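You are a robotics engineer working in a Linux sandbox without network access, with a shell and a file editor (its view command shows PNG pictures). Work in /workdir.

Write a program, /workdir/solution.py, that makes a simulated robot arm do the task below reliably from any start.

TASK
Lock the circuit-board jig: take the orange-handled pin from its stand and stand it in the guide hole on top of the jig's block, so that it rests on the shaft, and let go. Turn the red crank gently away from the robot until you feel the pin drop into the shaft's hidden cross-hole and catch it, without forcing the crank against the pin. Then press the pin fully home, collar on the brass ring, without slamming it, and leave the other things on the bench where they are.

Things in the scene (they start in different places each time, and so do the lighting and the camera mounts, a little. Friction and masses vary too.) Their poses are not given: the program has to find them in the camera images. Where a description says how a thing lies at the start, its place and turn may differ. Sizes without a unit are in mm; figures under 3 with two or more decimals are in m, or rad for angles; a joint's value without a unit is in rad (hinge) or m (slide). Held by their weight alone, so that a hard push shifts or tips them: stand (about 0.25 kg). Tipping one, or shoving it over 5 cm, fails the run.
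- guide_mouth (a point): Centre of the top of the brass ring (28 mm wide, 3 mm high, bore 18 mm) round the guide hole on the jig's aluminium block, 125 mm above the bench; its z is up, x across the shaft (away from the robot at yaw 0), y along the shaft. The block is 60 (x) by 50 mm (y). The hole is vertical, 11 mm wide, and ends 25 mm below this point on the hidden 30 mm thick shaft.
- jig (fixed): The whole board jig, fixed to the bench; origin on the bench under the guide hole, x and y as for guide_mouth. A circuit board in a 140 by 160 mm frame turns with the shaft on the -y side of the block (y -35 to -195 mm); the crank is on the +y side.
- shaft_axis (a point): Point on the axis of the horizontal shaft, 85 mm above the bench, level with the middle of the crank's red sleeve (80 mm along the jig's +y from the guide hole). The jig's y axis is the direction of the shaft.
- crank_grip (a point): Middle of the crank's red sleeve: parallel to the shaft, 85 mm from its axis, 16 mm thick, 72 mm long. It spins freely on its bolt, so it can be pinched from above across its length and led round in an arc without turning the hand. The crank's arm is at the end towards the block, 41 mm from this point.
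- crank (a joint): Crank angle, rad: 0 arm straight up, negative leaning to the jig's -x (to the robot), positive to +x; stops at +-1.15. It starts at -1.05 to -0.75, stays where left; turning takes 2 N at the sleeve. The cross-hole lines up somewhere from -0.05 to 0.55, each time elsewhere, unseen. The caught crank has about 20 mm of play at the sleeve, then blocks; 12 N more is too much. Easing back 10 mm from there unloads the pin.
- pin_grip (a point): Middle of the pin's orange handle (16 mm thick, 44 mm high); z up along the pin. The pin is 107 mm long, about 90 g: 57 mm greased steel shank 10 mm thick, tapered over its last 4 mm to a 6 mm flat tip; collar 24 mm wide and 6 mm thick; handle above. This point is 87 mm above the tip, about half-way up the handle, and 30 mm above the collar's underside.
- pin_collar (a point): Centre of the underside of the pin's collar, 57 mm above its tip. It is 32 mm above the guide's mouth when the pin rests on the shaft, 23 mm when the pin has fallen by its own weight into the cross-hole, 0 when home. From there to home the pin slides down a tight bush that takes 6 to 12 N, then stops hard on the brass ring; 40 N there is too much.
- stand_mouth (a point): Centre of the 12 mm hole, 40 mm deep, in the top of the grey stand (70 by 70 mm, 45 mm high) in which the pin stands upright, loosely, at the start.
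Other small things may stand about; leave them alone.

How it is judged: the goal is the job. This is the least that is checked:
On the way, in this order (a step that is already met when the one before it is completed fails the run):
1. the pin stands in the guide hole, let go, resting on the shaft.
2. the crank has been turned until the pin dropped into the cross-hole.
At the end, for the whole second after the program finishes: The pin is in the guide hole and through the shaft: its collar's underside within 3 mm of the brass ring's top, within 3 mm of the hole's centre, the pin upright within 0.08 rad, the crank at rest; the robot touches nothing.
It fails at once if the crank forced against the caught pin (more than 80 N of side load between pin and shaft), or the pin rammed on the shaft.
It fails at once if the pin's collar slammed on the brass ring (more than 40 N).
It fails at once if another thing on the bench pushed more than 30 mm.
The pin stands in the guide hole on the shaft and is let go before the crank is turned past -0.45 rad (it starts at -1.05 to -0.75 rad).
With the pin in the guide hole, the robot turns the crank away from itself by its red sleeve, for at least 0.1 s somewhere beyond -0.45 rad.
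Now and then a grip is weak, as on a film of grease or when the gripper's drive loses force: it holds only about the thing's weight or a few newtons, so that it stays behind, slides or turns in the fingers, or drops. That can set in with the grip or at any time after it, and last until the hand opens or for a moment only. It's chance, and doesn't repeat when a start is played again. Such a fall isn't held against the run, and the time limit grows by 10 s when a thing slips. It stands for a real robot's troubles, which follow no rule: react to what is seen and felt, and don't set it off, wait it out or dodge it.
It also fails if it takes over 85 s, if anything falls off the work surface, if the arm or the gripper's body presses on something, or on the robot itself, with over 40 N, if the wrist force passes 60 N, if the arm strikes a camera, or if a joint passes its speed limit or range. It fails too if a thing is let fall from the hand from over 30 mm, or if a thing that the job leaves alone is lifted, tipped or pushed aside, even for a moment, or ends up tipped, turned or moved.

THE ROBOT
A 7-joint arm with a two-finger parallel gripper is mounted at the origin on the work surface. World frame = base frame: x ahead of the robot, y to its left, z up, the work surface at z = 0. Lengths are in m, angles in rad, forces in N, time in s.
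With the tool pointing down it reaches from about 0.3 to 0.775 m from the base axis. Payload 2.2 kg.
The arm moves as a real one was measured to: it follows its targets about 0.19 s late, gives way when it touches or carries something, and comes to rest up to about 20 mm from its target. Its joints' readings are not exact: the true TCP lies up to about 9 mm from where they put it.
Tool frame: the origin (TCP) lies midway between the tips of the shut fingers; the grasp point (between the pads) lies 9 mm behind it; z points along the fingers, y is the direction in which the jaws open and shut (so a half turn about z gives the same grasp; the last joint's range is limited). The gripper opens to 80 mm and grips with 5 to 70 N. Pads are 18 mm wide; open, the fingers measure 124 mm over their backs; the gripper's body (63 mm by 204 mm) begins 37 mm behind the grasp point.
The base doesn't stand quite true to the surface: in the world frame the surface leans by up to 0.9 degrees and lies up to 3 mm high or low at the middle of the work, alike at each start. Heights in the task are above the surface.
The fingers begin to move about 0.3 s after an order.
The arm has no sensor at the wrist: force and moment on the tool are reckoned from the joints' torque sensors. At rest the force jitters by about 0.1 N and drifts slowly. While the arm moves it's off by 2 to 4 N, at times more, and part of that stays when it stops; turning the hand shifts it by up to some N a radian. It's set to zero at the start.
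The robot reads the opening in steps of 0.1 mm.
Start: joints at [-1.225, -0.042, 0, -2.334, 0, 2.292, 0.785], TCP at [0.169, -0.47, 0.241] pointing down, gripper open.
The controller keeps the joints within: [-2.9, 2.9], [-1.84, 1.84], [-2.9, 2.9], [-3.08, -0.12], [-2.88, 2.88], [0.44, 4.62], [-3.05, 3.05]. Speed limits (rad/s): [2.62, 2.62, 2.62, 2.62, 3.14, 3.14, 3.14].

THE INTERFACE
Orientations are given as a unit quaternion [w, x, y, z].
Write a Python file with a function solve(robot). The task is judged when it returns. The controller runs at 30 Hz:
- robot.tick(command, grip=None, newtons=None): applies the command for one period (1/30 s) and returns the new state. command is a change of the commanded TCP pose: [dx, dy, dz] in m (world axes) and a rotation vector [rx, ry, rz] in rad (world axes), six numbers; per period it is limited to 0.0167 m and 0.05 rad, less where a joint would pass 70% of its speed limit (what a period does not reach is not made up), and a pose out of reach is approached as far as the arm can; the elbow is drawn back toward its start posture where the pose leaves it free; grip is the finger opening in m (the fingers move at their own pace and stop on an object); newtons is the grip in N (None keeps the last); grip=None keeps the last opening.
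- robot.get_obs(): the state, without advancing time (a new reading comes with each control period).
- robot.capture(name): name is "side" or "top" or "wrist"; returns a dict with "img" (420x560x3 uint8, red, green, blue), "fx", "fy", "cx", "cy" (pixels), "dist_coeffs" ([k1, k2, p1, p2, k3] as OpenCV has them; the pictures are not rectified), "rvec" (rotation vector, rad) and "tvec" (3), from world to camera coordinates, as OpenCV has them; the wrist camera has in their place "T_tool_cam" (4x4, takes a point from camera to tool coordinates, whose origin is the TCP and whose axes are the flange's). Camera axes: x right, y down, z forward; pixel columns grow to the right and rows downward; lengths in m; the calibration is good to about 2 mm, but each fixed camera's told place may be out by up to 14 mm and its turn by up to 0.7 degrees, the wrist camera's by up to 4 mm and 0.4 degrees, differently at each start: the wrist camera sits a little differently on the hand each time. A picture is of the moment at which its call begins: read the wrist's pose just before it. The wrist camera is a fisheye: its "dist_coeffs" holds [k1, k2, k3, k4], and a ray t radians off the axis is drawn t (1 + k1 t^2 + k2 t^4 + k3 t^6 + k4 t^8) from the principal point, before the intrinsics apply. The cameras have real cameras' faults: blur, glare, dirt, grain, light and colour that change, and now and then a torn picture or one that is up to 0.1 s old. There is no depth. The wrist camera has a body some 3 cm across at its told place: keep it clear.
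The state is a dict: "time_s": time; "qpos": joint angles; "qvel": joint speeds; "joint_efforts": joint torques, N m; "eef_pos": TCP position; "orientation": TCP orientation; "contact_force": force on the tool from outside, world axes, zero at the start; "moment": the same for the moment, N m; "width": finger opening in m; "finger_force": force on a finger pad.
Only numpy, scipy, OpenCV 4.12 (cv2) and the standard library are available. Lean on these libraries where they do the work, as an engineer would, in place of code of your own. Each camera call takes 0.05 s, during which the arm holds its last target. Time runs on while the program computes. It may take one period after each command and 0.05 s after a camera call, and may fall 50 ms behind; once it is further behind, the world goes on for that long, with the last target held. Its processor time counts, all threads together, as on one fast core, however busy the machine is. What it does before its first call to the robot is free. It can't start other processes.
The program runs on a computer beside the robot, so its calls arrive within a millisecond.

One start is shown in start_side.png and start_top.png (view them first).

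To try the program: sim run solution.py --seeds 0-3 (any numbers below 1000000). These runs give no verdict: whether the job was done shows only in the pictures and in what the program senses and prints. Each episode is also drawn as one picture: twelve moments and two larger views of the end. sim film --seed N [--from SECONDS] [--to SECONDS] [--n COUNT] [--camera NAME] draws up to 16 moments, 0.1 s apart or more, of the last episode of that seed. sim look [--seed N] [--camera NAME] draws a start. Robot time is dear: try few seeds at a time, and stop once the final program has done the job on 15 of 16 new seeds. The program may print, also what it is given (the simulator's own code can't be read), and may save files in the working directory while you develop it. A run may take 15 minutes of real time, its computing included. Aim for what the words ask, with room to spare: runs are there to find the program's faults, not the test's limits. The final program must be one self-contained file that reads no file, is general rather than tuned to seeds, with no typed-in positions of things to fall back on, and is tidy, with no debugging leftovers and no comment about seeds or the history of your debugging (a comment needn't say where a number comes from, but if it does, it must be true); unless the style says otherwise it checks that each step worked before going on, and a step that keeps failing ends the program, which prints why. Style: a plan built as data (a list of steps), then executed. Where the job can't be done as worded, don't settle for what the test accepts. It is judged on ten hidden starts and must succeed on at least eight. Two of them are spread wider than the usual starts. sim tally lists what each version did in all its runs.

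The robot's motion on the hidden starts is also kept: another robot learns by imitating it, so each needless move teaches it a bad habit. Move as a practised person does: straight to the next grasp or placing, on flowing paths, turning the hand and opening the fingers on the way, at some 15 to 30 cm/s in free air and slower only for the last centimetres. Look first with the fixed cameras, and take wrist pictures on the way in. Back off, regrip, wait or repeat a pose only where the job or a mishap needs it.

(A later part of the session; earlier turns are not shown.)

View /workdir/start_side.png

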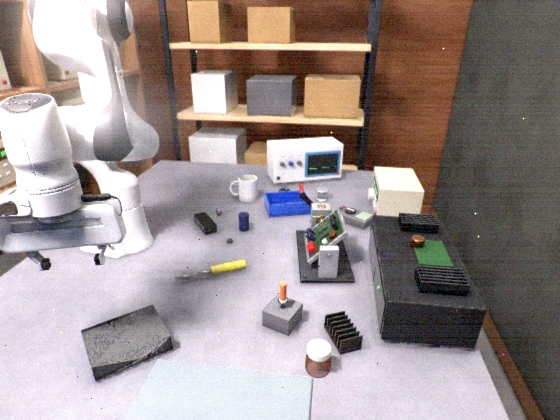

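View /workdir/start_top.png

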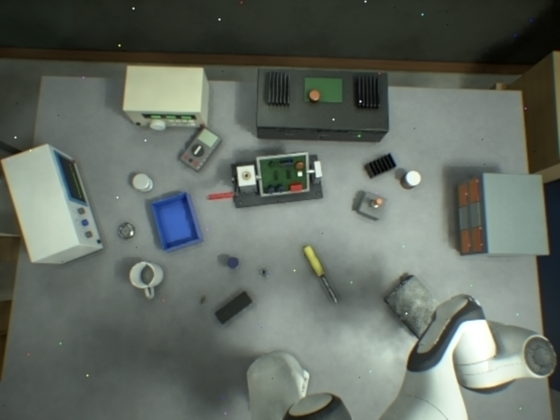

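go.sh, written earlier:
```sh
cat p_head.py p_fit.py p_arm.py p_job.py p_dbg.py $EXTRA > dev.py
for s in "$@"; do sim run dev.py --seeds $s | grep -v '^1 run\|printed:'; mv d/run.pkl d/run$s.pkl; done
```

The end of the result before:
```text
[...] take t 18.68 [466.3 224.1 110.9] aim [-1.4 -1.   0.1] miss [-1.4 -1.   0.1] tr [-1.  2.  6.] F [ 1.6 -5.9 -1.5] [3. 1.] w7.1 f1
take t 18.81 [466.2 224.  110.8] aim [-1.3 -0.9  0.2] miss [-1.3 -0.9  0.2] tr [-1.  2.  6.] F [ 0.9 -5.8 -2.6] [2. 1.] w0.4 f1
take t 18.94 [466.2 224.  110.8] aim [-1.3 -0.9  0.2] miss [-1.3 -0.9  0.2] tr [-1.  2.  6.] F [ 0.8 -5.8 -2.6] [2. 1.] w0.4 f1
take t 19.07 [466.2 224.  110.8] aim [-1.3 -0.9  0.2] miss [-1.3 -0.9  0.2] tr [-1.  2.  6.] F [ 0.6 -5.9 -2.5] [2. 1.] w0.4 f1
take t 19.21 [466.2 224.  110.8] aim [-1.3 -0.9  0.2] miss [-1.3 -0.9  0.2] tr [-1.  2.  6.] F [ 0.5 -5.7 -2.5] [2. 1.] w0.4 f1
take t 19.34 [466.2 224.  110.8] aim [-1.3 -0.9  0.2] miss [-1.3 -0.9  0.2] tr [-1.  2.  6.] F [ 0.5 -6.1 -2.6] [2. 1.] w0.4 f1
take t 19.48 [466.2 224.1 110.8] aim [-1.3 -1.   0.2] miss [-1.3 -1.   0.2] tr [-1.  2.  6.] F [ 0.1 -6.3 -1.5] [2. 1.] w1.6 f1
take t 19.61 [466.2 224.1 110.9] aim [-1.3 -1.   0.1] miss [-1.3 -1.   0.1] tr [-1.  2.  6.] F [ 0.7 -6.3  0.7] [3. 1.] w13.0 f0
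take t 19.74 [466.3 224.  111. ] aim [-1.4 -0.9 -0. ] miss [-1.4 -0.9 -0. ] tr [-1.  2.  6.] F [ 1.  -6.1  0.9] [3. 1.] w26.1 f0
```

```bash
cd /workdir; python3 sh.py 5 3 5 6 7 14 16 19 23 29
```

View /workdir/a.png

View /workdir/pics/film_26_5.png

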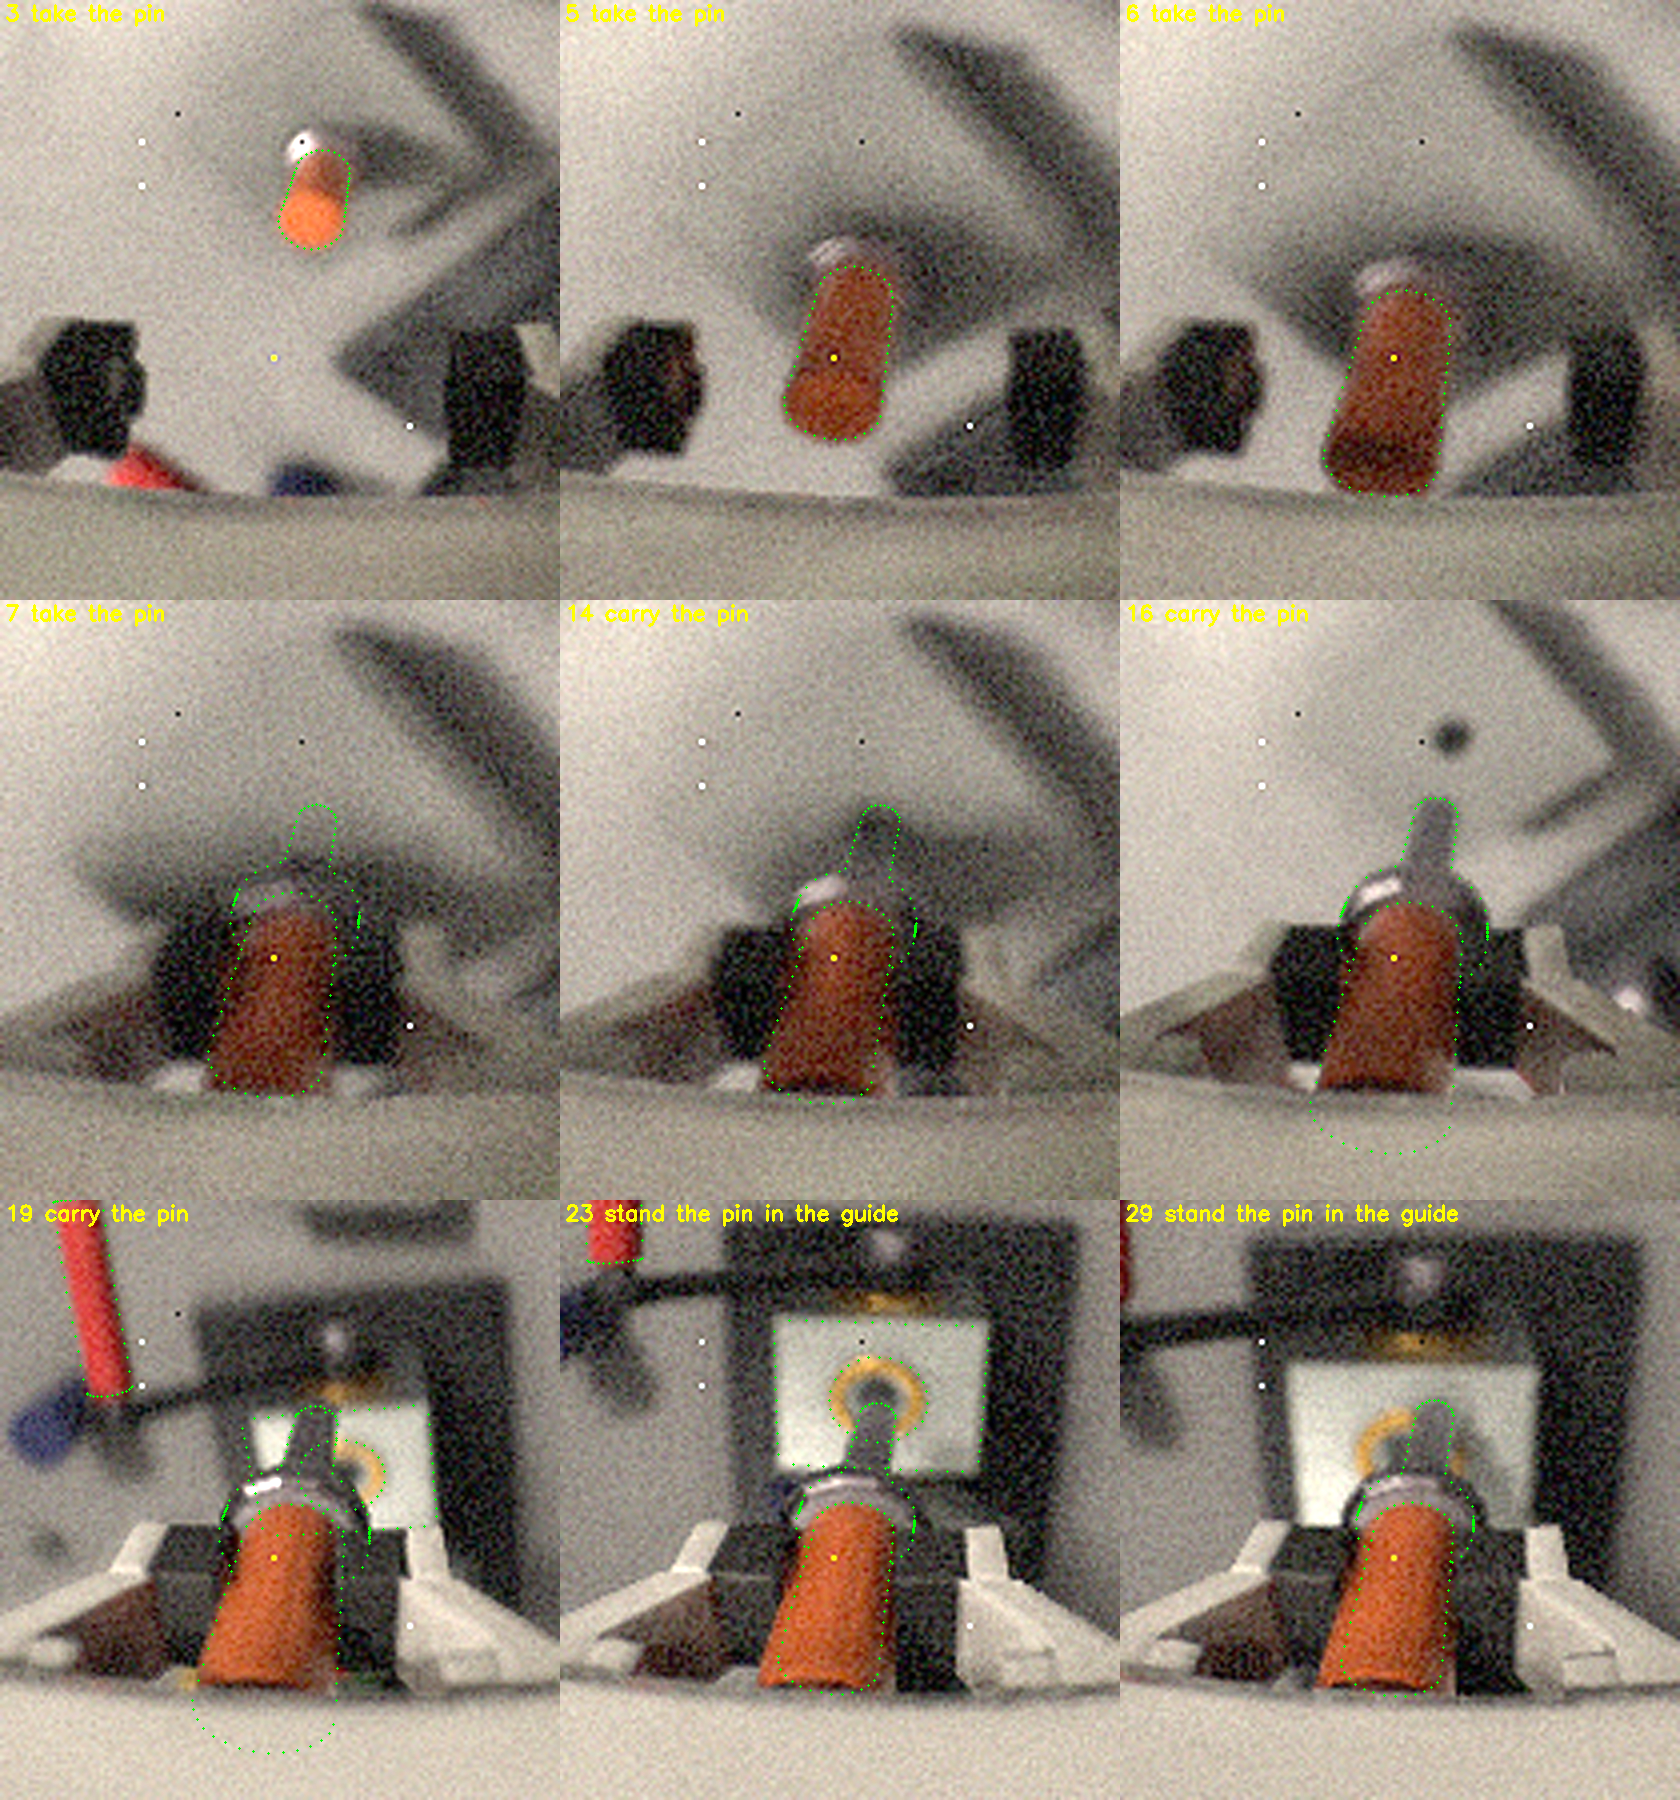

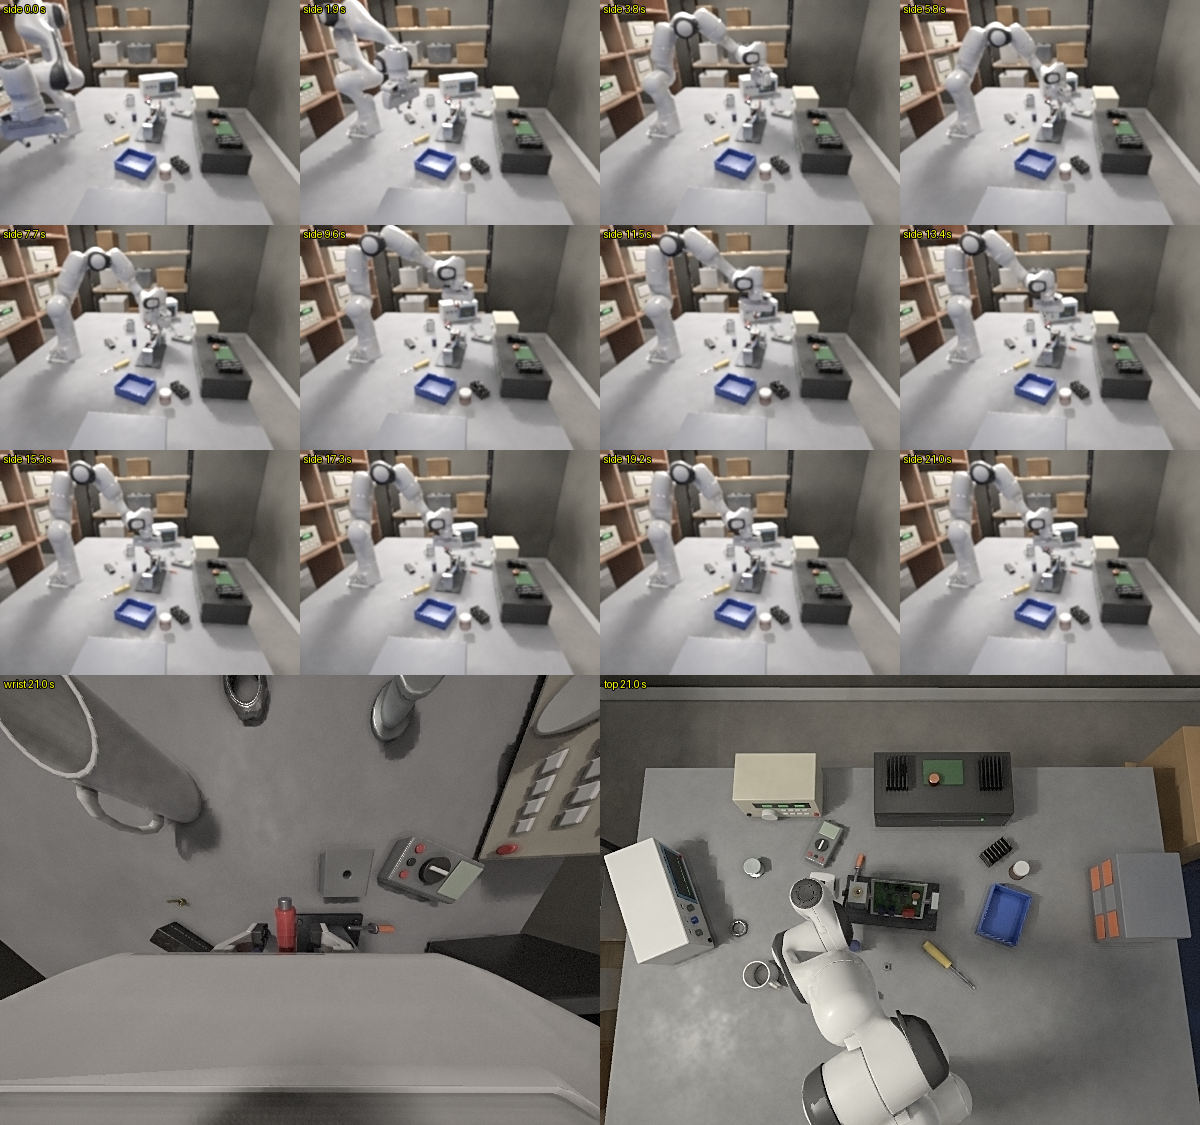

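```bash
cd /workdir; cp d/run5.pkl d/bad5.pkl; cat > t5.py <<'E'
import pickle,cv2,numpy as np
D=[pickle.load(open(f'd/cap{s}.pkl','rb'))['wrist'][0] for s in range(20)]
G=[np.log(cv2.GaussianBlur(d['img'].astype('f4').mean(2),(0,0),.5)+8) for d in D]
H=[cv2.GaussianBlur(g,(0,0),1)-cv2.GaussianBlur(g,(0,0),4) for g in G]
out=[]
for x0 in (162,318):
    T=H[4][250:290,x0+5:x0+45];S=[]
    for h in H:
        m=cv2.resize(cv2.matchTemplate(h[238:302,x0-7:x0+57],T,cv2.TM_CCOEFF_NORMED),None,fx=9,fy=9,interpolation=cv2.INTER_LANCZOS4);S.append(np.array(cv2.minMaxLoc(m)[3])/9)
    S=np.array(S);S-=S.mean(0);print(S.round(1).T)
    A=np.median([(lambda a:(a-a.mean())/a.std())(cv2.getRectSubPix(np.exp(g),(50,50),(x0+24.5+s[0],245+24.5+s[1]))) for g,s in zip(G,S)],0)
    im=cv2.cvtColor(cv2.resize(cv2.normalize(A,None,0,255,32).astype('u1'),None,fx=16,fy=16,interpolation=cv2.INTER_CUBIC),8)
    for k in range(0,50,5):
        cv2.putText(im,str(x0+k),(k*16,12),0,.4,(0,0,255));cv2.putText(im,str(245+k),(0,k*16+12),0,.4,(0,0,255))
        for l in range(0,50,5): cv2.circle(im,(k*16+8,l*16+8),1,(0,0,255),-1)
    out.append(im)
cv2.imwrite('a.png',np.hstack(out))
exec(open('p_head.py').read())
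v=View(D[0],(np.eye(3),np.zeros(3)))
for y in(-.05,-.04025,.04025,.05):print(y,v.project(np.array([[.009,y,0],[-.009,y,0],[-.009,y,-.018],[.009,y,-.018],[0,y,-.009]])).round(1).tolist())
E
python3 t5.py
```

View /workdir/a.png

```text
[[ 2.4 -2.8  2.4 -0.2  2.6  1.8  0.6 -1.3 -1.8  2.1 -0.6  4.  -2.   2.1
   2.1 -6.  -1.1 -3.   0.4 -1.8]
 [ 2.6  0.8  1.7 -0.5 -4.4 -6.2  1.  -0.5 -0.1 -0.4  0.5  1.5 -0.7  0.3
   1.9 -0.5  2.6 -2.4  3.1  0. ]]
[[ 2.7 -4.5  0.   1.5 -0.7  1.7  3.6 -1.3 -2.2  3.5 -5.2  0.5  1.2  4.1
   2.  -4.5 -0.5  0.3  1.3 -3.4]
 [ 1.8  1.1  1.8 -0.7 -5.  -6.5  0.5 -0.9  1.  -0.6 -0.   1.6 -1.  -0.1
   1.3  0.5  3.3 -1.9  3.4  0.5]]
-0.05 [[181.4, 251.4], [187.9, 271.5], [177.3, 286.4], [168.5, 265.3], [179.0, 268.8]]
-0.04025 [[194.6, 252.5], [200.5, 273.0], [190.8, 288.7], [182.5, 267.2], [192.3, 270.5]]
0.04025 [[329.1, 254.9], [325.4, 276.1], [331.3, 293.6], [336.6, 271.5], [330.4, 274.1]]
0.05 [[344.8, 254.1], [340.2, 275.1], [347.7, 292.0], [354.4, 270.1], [346.5, 272.9]]
```

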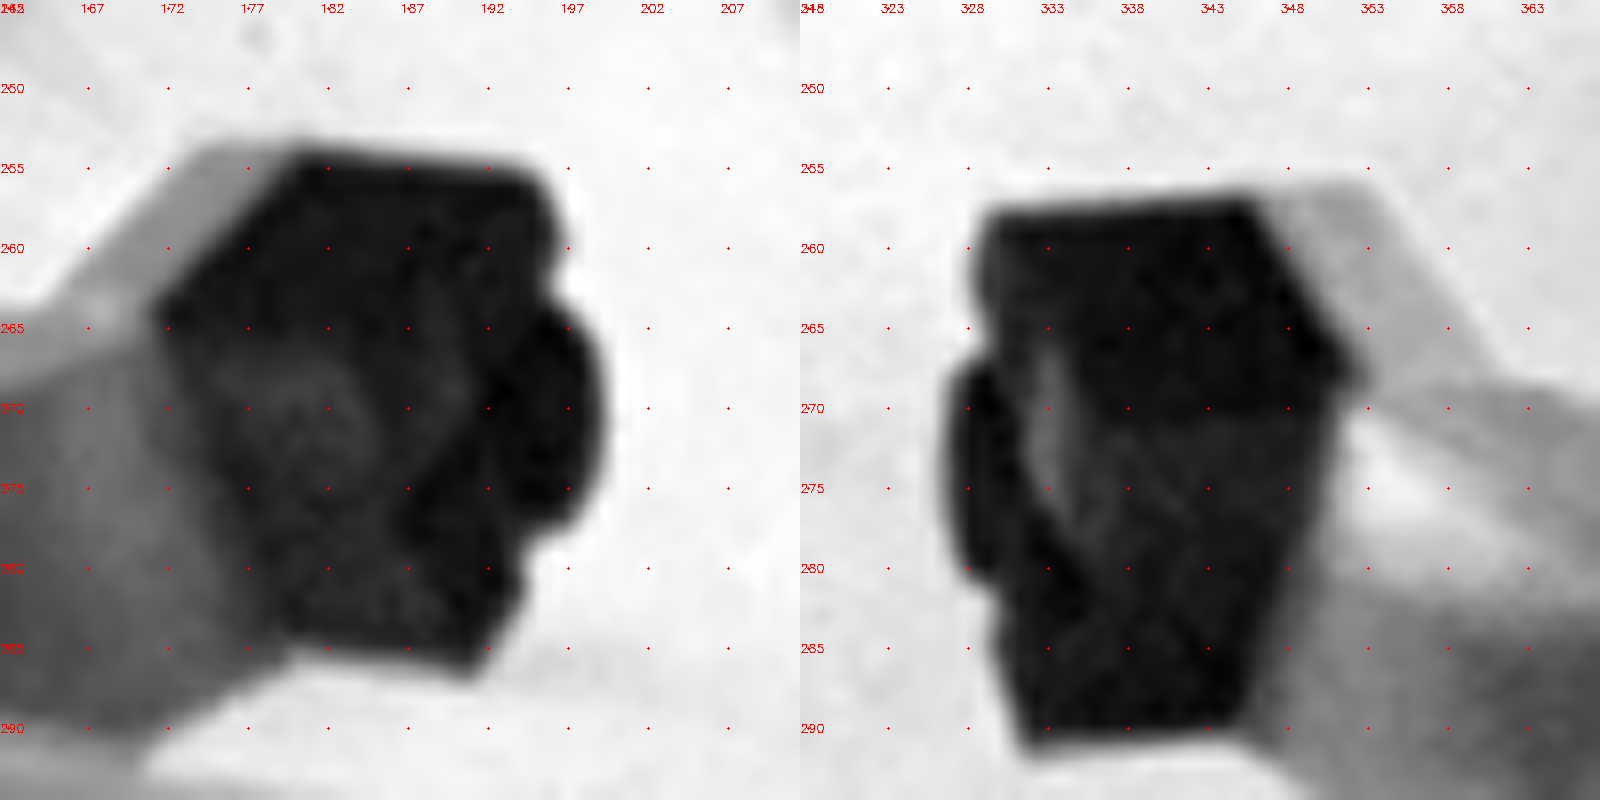

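```bash
cd /workdir; python3 - <<'E'
s=open('p_fit.py').read()
a=s.index("def brightness");b=s.index("def sameness")
s=s[:a]+'''def brightness(img):
    return img.mean(-1) / (np.percentile(img, 90) + 10)


def darkness(img):
    return -0.6 * np.log(img.mean(-1) + 6)


def warmth(img):
    return (img[..., 0] - 0.3 * img[..., 1] - 0.7 * img[..., 2]) / (np.percentile(img[..., 0], 75) + 10)


'''+s[b:]
s=s.replace("yellowness","warmth").replace("(orangeness, *","(warmth, *").replace("(redness, *","(warmth, *")
s=s.replace('''def find_edges''','''def finger_edges(eye, tcp, R, width):
    """The dark fingertips: two edges of each block, and the far rim of its round pad."""
    parts = []
    for side in (-1, 1):
        y = side * (width / 2 + np.linspace(0.002, 0.008, 8))
        for sign in (-1, 1):
            corner = sign * np.array([0.0083, 0, 0.0080])
            points = corner - PAD_BACK * UP + np.outer(y, [0, 1, 0])
            parts.append(outline(eye, tcp + points @ R.T, R[:, 1], R @ corner))
        angles = np.linspace(0.25, 1.15, 12)
        out = np.column_stack([-np.cos(angles), 0 * angles, np.sin(angles)])
        points = [0, side * (width / 2 - 0.0003), -PAD_BACK] + 0.0085 * out
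        parts.append(outline(eye, tcp + points @ R.T, np.cross(out, [0, 1, 0]) @ R.T, -side * R[:, 1]))
    return [(darkness, *joined(parts))]


def find_edges''')
a=s.index("def fit_pose")
s=s[:a]+'''def fit_pose(view, model, centre, R, sd, hidden, reaches=(0.004, 0.002, 0.0012)):
    """Move a model onto the picture's edges. Returns its pose and the share of edges found.

    `sd` says how far it may be expected to shift along and turn about each of its own axes.
    """
    prior = np.diag(0.001 / np.array(sd)) @ block_diag(R.T, R.T)
'''+s[s.index("    moved, share = np.zeros(6)"):s.index("def coarse_match")]+'''def coarse_match(view, model, centre, R, shifts, hidden):
    """Slide a model's edges over the picture; returns the one of `shifts` that matches best."""
    score = np.zeros(len(shifts))
    for feature, points, normals in model(view.eye, centre, R):
        seen = ~hidden(view, points)
        if feature is not sameness and seen.sum() > 10:
            points, beside = points[seen][::2], 0.011 * np.linalg.norm(centre - view.eye) * normals[seen][::2]
            uv = view.project(np.r_[points - beside, points + beside] + 0.001 * np.eye(4, 3)[:, None])
            uv = uv[3] + np.tensordot(shifts / 0.001, uv[:3] - uv[3], 1)
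            inside, outside = np.hsplit(feature(view.at_pixels(uv)), 2)
            score += np.tanh(2.5 * (inside - outside)).mean(1)
    return shifts[np.argmax(score)]


def level_shifts(reach, step=0.002):
    return level_grid(0, reach, reach, step).reshape(-1, 3)


def nothing_hidden(_, points):
    return np.zeros(len(points), bool)


def find_mount_error(shots, width):
    """How far the wrist camera sits from its told place, judged by where it sees the fingertips."""
    view = View(dict(shots[0], img=np.mean([shot["img"] for shot in shots], axis=0)), (np.eye(3), np.zeros(3)))
    model = partial(finger_edges, width=width)
    shifts = np.mgrid[-6:7, -5:6, -6:7:2].reshape(3, -1).T * 0.001
    start = coarse_match(view, model, np.zeros(3), np.eye(3), shifts, nothing_hidden)
    seen, _, share = fit_pose(view, model, start, np.eye(3), [0.004] * 3 + [0.003] * 3, nothing_hidden,
                              (0.0015, 0.001))
    print("mount", (-seen * 1e3).round(1), round(share, 2))  #DBG
    return -seen if share > 0.6 else np.zeros(3)

'''
open('p_fit.py','w').write(s)
s=open('p_head.py').read().replace("import cv2\n","from functools import partial\n\nimport cv2\n",1)
s=s.replace("tool=None, speed=0.0","tool=None, mount_error=0.0, speed=0.0").replace("tool[0] @ mount[:3, 3] +","tool[0] @ (mount[:3, 3] + mount_error) +")
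s=s.replace('''            mount = np.array(shot''','''            self.img = cv2.GaussianBlur(self.img, (0, 0), 0.7)
            mount = np.array(shot''')
open('p_head.py','w').write(s)
E
cat > t6.py <<'E'
exec(open('p_head.py').read()+open('p_fit.py').read())
import pickle,time
np.set_printoptions(suppress=True,linewidth=200)
t=time.time();M=[]
for s in range(20):
    w=pickle.load(open(f'd/cap{s}.pkl','rb'))['wrist'];m=find_mount_error(w,.0805);M.append(m)
    v=View(w[0],(np.eye(3),np.zeros(3)),m);x=np.arange(.008,.025,.0001);y=np.arange(-.0,.012,.001)
    pr=v.at(np.dstack([*np.meshgrid(x,y),np.full((len(y),len(x)),-.046)])).mean(0);print('   edge',x[np.argmax(np.linalg.norm(ndimage.gaussian_filter1d(pr,3,0,1),axis=1))].round(4))
print(np.mean(M,0)*1e3,np.std(M,0)*1e3,(time.time()-t)/20)
for f in('first','bad5'):
    L,S,j=pickle.load(open(f'd/{f}.pkl','rb'))
    for s in S[:7]: find_mount_error([s[2]],s[1]['width'])
E
python3 t6.py | paste - -
```

```text
mount [ 1.8 -1.9  0.5] 0.96	   edge 0.0149
mount [1.3 2.  0.2] 0.8	   edge 0.0148
mount [ 2.7 -0.8 -0.9] 0.84	   edge 0.0157
mount [-0.4 -0.6  1.4] 0.68	   edge 0.0163
mount [-0.6 -0.7 -3.4] 0.79	   edge 0.0165
mount [-3.2 -1.6 -1.8] 0.7	   edge 0.0161
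mount [-0.2 -1.8  3. ] 0.66	   edge 0.0171
mount [-0.   0.6 -0.1] 0.95	   edge 0.0157
mount [0.5 1.  0.3] 0.89	   edge 0.0156
mount [ 0.1 -2.   0.1] 0.91	   edge 0.0151
mount [ 1.7  1.9 -2. ] 0.75	   edge 0.0156
mount [ 3.  -1.5 -2.2] 0.8	   edge 0.0152
mount [-1.9 -0.1  2.1] 0.93	   edge 0.0137
mount [-0.1 -2.2  2.3] 0.61	   edge 0.0165
mount [ 1.  -1.4  0.2] 0.84	   edge 0.0152
mount [-2.2  3.1  1.9] 0.71	   edge 0.0127
mount [1.2 0.3 1.4] 0.73	   edge 0.0126
mount [-2.9  0.4  2.1] 0.77	   edge 0.0159
mount [ 2.1 -0.7  2. ] 0.75	   edge 0.0158
mount [ 0.4  1.5 -0.6] 0.86	   edge 0.0125
[ 0.21355866 -0.22452626  0.32926541] [1.7107613  1.48859687 1.69409005] 0.009211492538452149	mount [ 4.4  0.3 -3.4] 0.75
mount [ 3.7 -1.1 -2.2] 0.91	mount [ 3.1 -0.9 -1.5] 0.95
mount [ 2.5 -0.9 -1. ] 0.91	mount [ 3.2 -0.6 -1.7] 0.96
mount [ 1.9 -0.9  0.6] 0.68	mount [ 3.5  0.3 -2. ] 0.68
mount [-3.4 -1.7 -1.2] 0.8	mount [-3.4 -1.6 -1.5] 0.7
mount [-4.5 -1.6 -1.8] 0.71	mount [-3.6 -1.3 -1.9] 0.7
mount [-0.1  0.9 -6.4] 0.75	mount [-5.4 -1.6 -0.6] 0.64
mount [-6.1 -1.8 -0.1] 0.7
```

```bash
cd /workdir; python3 - <<'E'
s=open('p_arm.py').read()
s=s.replace('''        view = View(shot, (self.R, self.pos), np.linalg.norm(self.velocity()) + 0.07 * abs(self.due_rate[3]))
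''','''        speed = np.linalg.norm(self.velocity()) + 0.07 * abs(self.due_rate[3])
        view = View(shot, (self.R, self.pos), self.mount_error, speed)
        state["mount"] = self.mount_error  #DBG
''').replace('''        self.opening, self.newtons = None, None
''','''        self.opening, self.newtons = None, None
        self.mount_error = None
''').replace("along_sd = 0.015 *","along_sd = 0.025 *").replace("height_sd=0.006","height_sd=0.004")
open('p_arm.py','w').write(s)
s=open('p_job.py').read()
a=s.index("    def behind_hand(");b=s.index("    # ---- the fingers")
s=s[:a]+'''    def behind_hand(self, view, points):
        R, p = view.tool
        eye, local = (view.eye - p) @ R, (points - p) @ R
        rays = (local - eye) / np.maximum(local[:, 2:] - eye[2], 1e-3)
        hidden = eye[0] + rays[:, 0] * (-0.046 - eye[2]) < 0.0185          # the body's lower edge
        for z in (-0.017, -0.009, -0.001):
            x, y, _ = (eye + rays * (z - eye[2])).T
            from_pad = abs(y) - self.arm.width / 2
            hidden |= (local[:, 2] > z) & (abs(x) < 0.0105) & (from_pad > 0.0005) & (from_pad < 0.025)
        return hidden

    def behind_hand_or_pin(self, view, points):
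        hidden = self.behind_hand(view, points)
        if self.holds:
            pose = pin_in_world(*self.hold(), *view.tool)
            for radius, low, high in (SHANK, COLLAR, HANDLE):
                hidden |= in_line_with(view.eye, points, *pose, radius + 0.002, low - 0.004, high)
        return hidden

    def sight(self, view, model, guess, R, reach, turn_sd=FIXED):
        """The pose of a thing near a guess, or None if the picture does not show it well."""
        if unit(guess - view.eye) @ view.R[:, 2] < 0.65 or np.linalg.norm(guess - view.eye) > 0.36:
            return None
        if np.mean([self.behind_hand(view, part[1]).mean() for part in model(view.eye, guess, R)]) > 0.3:
            return None
        start = guess + coarse_match(view, model, guess, R, level_shifts(reach), self.behind_hand_or_pin)
        point, R, share = fit_pose(view, model, start, R, [0.01, 0.01, 0.006, FIXED, FIXED, turn_sd],
                                   self.behind_hand_or_pin)
        SHOTS[-1][-1].append((model.__name__, point, R, share))  #DBG
        return (point, R) if share > 0.6 and abs(point[2] - guess[2]) < 0.02 else None

    def sight_pin(self, view):
        seen = self.sight(view, handle_edges, self.pin.point, np.eye(3), self.pin.doubt())
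        if seen:
            self.pin.add(view, seen[0])

    def sight_block(self, view):
        jig = self.jig
        seen = self.sight(view, block_edges, jig.mouth, about_z(jig.yaw), self.mouth.doubt(), 0.1)
        if seen:
            self.mouth.add(view, seen[0])
            self.yaws.append(np.arctan2(seen[1][1, 0], seen[1][0, 0]))
            jig.mouth, jig.yaw = self.mouth.point, np.median(self.yaws[-12:])

    def sight_sleeve(self, view):
        """Put the sleeve where its arc best meets the sight lines; those from straight above count most."""
        jig = self.jig
        seen = self.yaws and self.sight(view, sleeve_edges, jig.sleeve(jig.crank), about_z(jig.yaw), 0.02, 0.1)
        if not seen:
            return
        self.sleeves = self.sleeves[-9:] + [(view.eye, seen[0], view.speed)]
        arc = np.arange(-1.1, 1.1, 0.004)
        cost = np.zeros_like(arc)
        for eye, point, speed in self.sleeves:
            ray, miss = unit(point - eye), jig.sleeve(arc) - point
            across = unit(np.cross(ray, about_z(jig.yaw)[:, 1]))
            cost += np.log1p((miss @ across / (0.001 + 0.015 * speed)) ** 2 + (miss @ ray / 0.015) ** 2)
        jig.crank = arc[np.argmin(cost)]

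    def hold(self):
        """The held pin's grip point and axis in the tool frame."""
        grip, axis = np.median(self.holds[-9:], axis=0)
        return grip, unit(axis)

    def tip(self, R, p):
        grip, axis = self.hold()
        return p + R @ (grip - GRIP_H * axis)

    def sight_held(self, view, sunk_below=0.0):
        """Follow the pin in the fingers; returns how far it has slid out since it was gripped."""
        if self.arm.width < 0.010:
            raise StepFailed("the pin slipped out of the fingers", "find the pin again")

        def hidden(view, points):
            return self.behind_hand(view, points) | (points[:, 2] < sunk_below + 0.004)

        R, p = view.tool
        grip, pin_R = pin_in_world(self.first_hold, self.hold()[1], R, p)
        slides = np.outer(np.arange(-0.028, 0.018, 0.001), pin_R[:, 2])
        start = grip + coarse_match(view, handle_edges, grip, pin_R, slides, hidden)
        point, pin_R, share = fit_pose(view, pin_edges, start, pin_R, [0.0003, 0.001, 0.005, 0.005, 0.02, FIXED],
                                       hidden, (0.003, 0.002, 0.0012))
        SHOTS[-1][-1].append(("pin_edges", point, pin_R, share))  #DBG
        if share > 0.5:
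            self.holds.append(((point - p) @ R, pin_R[:, 2] @ R))
            if all(np.linalg.norm(seen - self.hold()[0]) > 0.002 for seen, _ in self.holds[-2:]):
                self.holds = self.holds[-2:]
        grip, axis = self.hold()
        return (self.first_hold - grip) @ axis

'''+s[b:]
s=s.replace('''class Job:''','''def pin_in_world(grip, axis, R, p):
    """The pose of a pin given in the frame of a tool at (R, p)."""
    across = unit(np.cross([0, 1, 0], axis))
    return p + R @ grip, R @ np.column_stack([across, np.cross(axis, across), axis])


class Job:''')
s=s.replace("self.yaws, self.cranks = [], []","self.yaws, self.sleeves = [], []")
s=s.replace("        self.pads = np.array([0, 0, -PAD_BACK])    # the grasp point, where the wrist camera puts it\n","")
s=s.replace("        self.pads[1] = self.hold()[0][1]\n","").replace(" - hand_pose(arm.yaw)[:, 1] * self.pads[1]","")
s=s.replace("hand_pose(yaw) @ self.pads","PAD_BACK * UP").replace("arm.pos + arm.R @ self.pads","arm.pos - PAD_BACK * arm.R[:, 2]")
s=s.replace('''(self.pin.point - arm.pos) @ arm.R
''','''(self.pin.point - arm.pos) @ arm.R * [1, 0, 1]
''').replace('''        self.sight_held(arm.look())
        self.holds = self.holds[-1:]
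        self.first_hold = self.holds[0][0]
''','')
s=s.replace("self.sight_held(view) > 0.004","self.sight_held(view, STAND_Z) > 0.005")
s=s.replace('''"take the pin")
            self.sight_jig(view)
''','''"take the pin")
            self.sight_block(view)
            self.sight_sleeve(view)
''').replace('''                self.sight_held(view)
                self.sight_jig(view)
''','''                self.sight_held(view, jig.mouth[2])
                self.sight_block(view)
''').replace("self.sight_held(arm.look())","self.sight_held(arm.look(), jig.mouth[2])")
a=s.index("        goal = jig.sleeve(jig.crank) - PAD");b=s.index("        if not self.grasp(CRANK")
s=s[:a]+'''        beside_pin = jig.local(start)[1] < 0.05

        def way():
            goal = jig.sleeve(jig.crank) - PAD_BACK * UP
            high = max(start[2], goal[2] + 0.045)
            out = [np.r_[jig.world([0, 0.05, 0])[:2], high], np.r_[goal[:2], high], goal + 0.02 * UP]
            return out + [goal] if beside_pin else [goal]

        arm.fingers(OPENING)
        arm.glide(way, yaw, end_speed=0.02, watch=lambda _: self.sight_sleeve(arm.look()))
        self.sleeves = []
'''+s[b:]
open('p_job.py','w').write(s)
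s=open('p_head.py').read()
s=s.replace('''    def sleeve(self, angle, y=SLEEVE_Y):
        return self.world([CRANK_R * np.sin(angle), y, AXIS_Z - MOUTH_Z + CRANK_R * np.cos(angle)])''','''    def sleeve(self, angle):
        spoke = np.stack([np.sin(angle), np.zeros_like(angle), np.cos(angle)], axis=-1)
        return self.world([0, SLEEVE_Y, AXIS_Z - MOUTH_Z] + CRANK_R * spoke)''').replace("DT = 1 / 30\n","DT = 1 / 30\nFIXED = 1e-4                                       # the spread of a pose coordinate that is known\n")
open('p_head.py','w').write(s)
E
sed -i "s/o\['eef_pos'\]))$/o['eef_pos']),o.get('mount',0))/" sh.py
bash go.sh; cat > rp.py <<'E'
exec(open('dev.py').read())
import pickle,sys,types
np.set_printoptions(suppress=True,linewidth=200)
for f,s in(('first',2),('bad5',5)):
    L,S,j=pickle.load(open(f'd/{f}.pkl','rb'));d=pickle.load(open(f'd/cap{s}.pkl','rb'))
    job=Job(types.SimpleNamespace(get_obs=lambda:d['obs'],capture=lambda n:d[n][0]));job.survey();m=find_mount_error(d['wrist'],.0805)
    for i,(n,o,c,sp,_) in enumerate(S):
        R=Rotation.from_quat(o['orientation'],scalar_first=True).as_matrix();p=o['eef_pos'];o['mount']=m
        v=View(c,(R,p),m,sp);job.arm.width=o['width'];SHOTS.append((n,o,c,sp,[]))
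        if n[:4]=='take' and 'pin' in n:
            if o['width']>.02: job.sight_pin(v);print('  pin',job.pin.point.round(4),end='');job.holds=[]
            else: job.first_hold=(job.pin.point-p)@R*[1,0,1];job.holds=[(job.first_hold,UP@R)];print(job.first_hold,end='')
        elif n[:4] in('carr','inse','stan'):
            job.sight_held(v,STAND_Z if n[0]=='c' else .125);job.sight_block(v);job.sight_sleeve(v);print(job.jig.mouth.round(4),round(job.jig.crank,2),((job.tip(R,p)-job.jig.mouth)*1e3).round(1),end='')
        elif n[:4]=='take': job.holds=[];job.sight_sleeve(v);print(job.jig.crank,end='')
        print(i,*[f'| {m[:5]} {(q*1e3).round(1)} {s:.2f}' if m!='pin_edges' else f'| held {((q-p)@R*1e3).round(1)} {(Q[:,2]@R).round(3)[:2]} {s:.2f}' for m,q,Q,s in SHOTS[-1][-1]])
    pickle.dump((L,SHOTS,j),open(f'd/runr{s}.pkl','wb'));SHOTS.clear()
E
python3 rp.py
```

```text
cands [(0.269, [0.573, -0.24]), (0.078, [0.24, -0.573]), (0.043, [0.588, -0.345])]
mount [ 2.7 -0.8 -0.9] 0.84
  pin [ 0.563  -0.24    0.0914]0 | handl [ 564.1 -239.1   88.2] 0.73
  pin [ 0.5632 -0.2408  0.0912]1 | handl [ 564.4 -240.6   86.8] 0.92
  pin [ 0.5632 -0.2417  0.0914]2 | handl [ 564.4 -243.5   85.1] 0.92
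  pin [ 0.5626 -0.243   0.0927]3 | handl [ 561.7 -248.1   85.3] 1.00
  pin [ 0.5621 -0.244   0.0939]4 | handl [ 559.9 -248.9   86.6] 1.00
  pin [ 0.5616 -0.2444  0.0947]5 | handl [ 559.7 -247.6   90.1] 1.00
  pin [ 0.5614 -0.2446  0.0958]6 | handl [ 560.3 -247.2   92.5] 1.00
[ 0.00164714  0.         -0.01088203]7
[0.4776 0.0711 0.125 ] -0.74 [  83.6 -315.7 -116.3]8 | held [  1.6  -0.4 -10.8] [ 0.009 -0.003] 0.35
[0.4776 0.0711 0.125 ] -0.74 [  86.2 -315.9 -111.8]9 | held [  1.6  -0.1 -11.1] [ 0.007 -0.004] 0.30
[0.4776 0.0711 0.125 ] -0.74 [  90.1 -320.5  -54.1]10 | held [  1.7  -0.5 -10.1] [ 0.017 -0.006] 0.57
[0.4776 0.0711 0.125 ] -0.74 [  88.4 -316.6   29.3]11 | held [  1.7  -0.2 -10.4] [-0.004 -0.006] 0.59
[0.4776 0.0711 0.125 ] -0.74 [  80.6 -266.    54.5]12 | held [  1.7  -0.4 -10.3] [ 0.007 -0.01 ] 0.69
[0.4675 0.0641 0.1254] -0.74 [  64.7 -175.3   58.6]13 | held [  1.7  -0.3 -10.5] [ 0.002 -0.008] 0.61 | block [468.1  63.3 127.2] 0.84
[0.4678 0.0643 0.1258] -0.74 [  35.3 -105.5   57.6]14 | held [  1.6  -0.6 -10.2] [ 0.005 -0.01 ] 0.59 | block [469.3  63.7 130.9] 0.84
[0.4688 0.0646 0.1257] -0.86 [  8.4 -48.2  48.4]15 | held [  1.6  -0.6 -10.2] [-0.001 -0.013] 0.72 | block [469.6  64.8 125.4] 0.99 | sleev [421.9 159.3 135.5] 0.87
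[0.4699 0.0646 0.1258] -0.82 [ -2.7 -16.5  36.7]16 | held [  1.6  -0.6 -10.2] [ 0.01  -0.012] 0.69 | block [470.2  64.4 125.2] 1.00 | sleev [424.  156.8 138.9] 0.88
[0.4701 0.0646 0.1257] -0.82 [-4.2 -3.3 23.7]17 | held [  1.6  -0.6 -10.1] [ 0.014 -0.012] 0.67 | block [470.2  64.2 124.4] 1.00 | sleev [424.3 156.8 139.7] 0.69
[0.4702 0.0646 0.1254] -0.84 [-3.2  0.3  5.3]18 | held [  1.6  -0.6 -10.1] [ 0.009 -0.012] 0.63 | block [470.1  64.2 124.1] 1.00 | sleev [424.  157.  140.1] 0.68
[0.4702 0.0646 0.1254] -0.84 [0.2 0.2 7.1]19 | held [  1.6  -0.7 -10. ] [ 0.01  -0.012] 0.59 | block [470.   64.1 124.2] 1.00 | sleev [424.  157.  140.1] 0.70
[0.4702 0.0646 0.1253] -0.84 [3.5 0.3 9.9]20 | held [  1.6  -0.7 -10. ] [ 0.012 -0.013] 0.55 | block [470.2  64.1 124.3] 1.00 | sleev [424.  156.9 140. ] 0.68
[0.47   0.0646 0.1251] -0.85 [ -0.8  -1.3 -25.7]21 | held [  1.7  -0.8 -10.3] [ 0.004 -0.011] 0.79 | block [469.8  64.4 124.4] 0.82 | sleev [423.3 157.5 141. ] 0.67
-0.851999999999999922 | sleev [423.1 157.6 140.7] 0.69
-0.851999999999999923 | sleev [423.8 157.6 141.6] 0.65
-0.855999999999999924 | sleev [421.5 156.7 135. ] 0.86
-0.847999999999999925 | sleev [424.7 152.3 138.9] 0.92
-0.843999999999999926 | sleev [425.2 154.  140.5] 0.90
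27
28
29
30
31
32
33
34
35
cands [(0.162, [0.549, 0.261]), (0.04, [0.582, 0.438]), (0.035, [0.24, -0.57])]
mount [-3.2 -1.6 -1.8] 0.7
  pin [0.5505 0.2617 0.0913]0 | handl [550.7 263.5  87. ] 0.79
  pin [0.5513 0.2618 0.0908]1 | handl [551.3 263.1  84. ] 0.83
  pin [0.5515 0.2615 0.0906]2 | handl [550.3 260.7  82.8] 0.62
  pin [0.5513 0.2611 0.0905]3 | handl [548.1 259.1  81.6] 0.96
  pin [0.551  0.261  0.0903]4 | handl [546.6 258.7  82. ] 1.00
  pin [0.5505 0.261  0.0903]5 | handl [545.7 258.6  82.9] 1.00
  pin [0.5501 0.2611 0.0905]6 | handl [546.2 259.3  85.4] 0.80
[-0.00147429 -0.         -0.01552993]7
[0.5205 0.1341 0.125 ] -0.89 [  30.2  127.  -120.1]8 | held [ -1.5  -0.6 -18.2] [0.    0.001] 0.75
[0.5205 0.1341 0.125 ] -0.89 [  33.   128.3 -114. ]9 | held [ -1.5  -0.1 -14. ] [0.008 0.   ] 0.40
  pin [0.5501 0.2611 0.0905]10 | handl [534.1 245.1  90.5] 0.00
[-0.00056603 -0.         -0.0148295 ]11
[0.5205 0.1341 0.125 ] -0.89 [  30.1  126.7 -120.8]12 | held [ -0.6  -0.6 -16.1] [ 0.003 -0.   ] 0.69
[0.5205 0.1341 0.125 ] -0.89 [  32.9  128.5 -116.9]13 | held [ -0.6  -0.7 -16.1] [ 0.004 -0.   ] 0.56
[0.5205 0.1341 0.125 ] -0.89 [ 34.2 129.  -95.7]14 | held [ -0.5  -1.2 -15.7] [-0.     0.001] 0.63
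[0.5205 0.1341 0.125 ] -0.89 [ 32.8 128.2 -65.7]15 | held [ -0.6  -0.9 -15.1] [ 0.009 -0.   ] 0.68
[0.5205 0.1341 0.125 ] -0.89 [ 30.  126.5 -27.6]16 | held [ -0.6  -0.8 -15. ] [-0.004 -0.   ] 0.75
[0.5205 0.1341 0.125 ] -0.89 [ 29.5 125.6  27.5]17 | held [ -0.6  -0.8 -15.2] [ 0.    -0.001] 0.71
[0.5205 0.1341 0.125 ] -0.89 [ 27.7 108.5  61.8]18 | held [ -0.5  -0.6 -15.5] [-0.005 -0.002] 0.59
[0.5282 0.1333 0.1247] -1.02 [ 7.7 52.3 67.6]19 | held [ -0.6  -0.4 -15. ] [0.005 0.001] 0.62 | block [528.  132.6 123. ] 1.00 | sleev [465.2 220.  130.1] 0.65
[0.528  0.133  0.1246] -1.03 [-8.4 14.4 55.2]20 | held [ -0.6  -0.5 -15.3] [-0.    -0.001] 0.69 | block [527.9 132.5 123.5] 1.00 | sleev [463.8 220.6 126.3] 0.67
[0.5279 0.1332 0.1246] -1.03 [-8.8  4.2 39.4]21 | held [ -0.6  -0.5 -15.3] [-0.    -0.001] 0.63 | block [527.9 132.9 123.7] 0.99 | sleev [463.9 221.1 126.6] 0.69
[0.5278 0.133  0.1245] -1.02 [-2.4  6.  40.5]22 | held [ -0.6  -0.5 -15.2] [ 0.001 -0.001] 0.63 | block [527.7 132.4 123.2] 0.95 | sleev [463.9 221.1 127. ] 0.67
[0.5278 0.133  0.1244] -1.03 [ 3.1  9.4 35.1]23 | held [ -0.6  -0.6 -14.9] [0.008 0.   ] 0.57 | block [527.7 132.6 122.7] 0.98 | sleev [463.7 221.  127.5] 0.69
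[0.5278 0.133  0.1243] -1.03 [ 4.1 10.5 34. ]24 | held [ -0.6  -0.6 -15. ] [ 0.005 -0.   ] 0.54 | block [527.6 132.5 122.7] 0.98 | sleev [463.8 221.  127.8] 0.64
[0.5278 0.133  0.1243] -1.03 [ 5.2 12.2 26.2]25 | held [ -0.6  -0.5 -15. ] [-0.001  0.   ] 0.58 | block [527.4 132.1 122.1] 0.95 | sleev [463.4 221.2 127.2] 0.68
[0.5278 0.133  0.124 ] -1.04 [ 5.9 12.5 19.1]26 | held [ -0.6  -0.6 -15.1] [-0.004  0.   ] 0.63 | block [527.7 132.8 122.8] 0.97 | sleev [463.1 221.2 127. ] 0.66
[0.5277 0.1329 0.1236] -1.04 [ 6.8 13.1 11.1]27 | held [ -0.5  -0.9 -15.3] [-0.01  0.  ] 0.66 | block [527.6 133.3 122.7] 0.90 | sleev [463.3 221.2 127.6] 0.66
[0.5277 0.1328 0.1229] -1.04 [ 6.8 13.5  2.8]28 | held [ -0.5  -0.9 -15.3] [-0.005  0.001] 0.65 | block [527.5 133.5 122.4] 0.96 | sleev [463.1 221.3 127.9] 0.65
[0.5275 0.1327 0.1219] -1.05 [ 8.  14.1  2.9]29 | held [ -0.5  -0.9 -15.5] [-0.004  0.   ] 0.64 | block [527.5 133.6 122.6] 0.98 | sleev [463.2 221.4 128. ] 0.65
```

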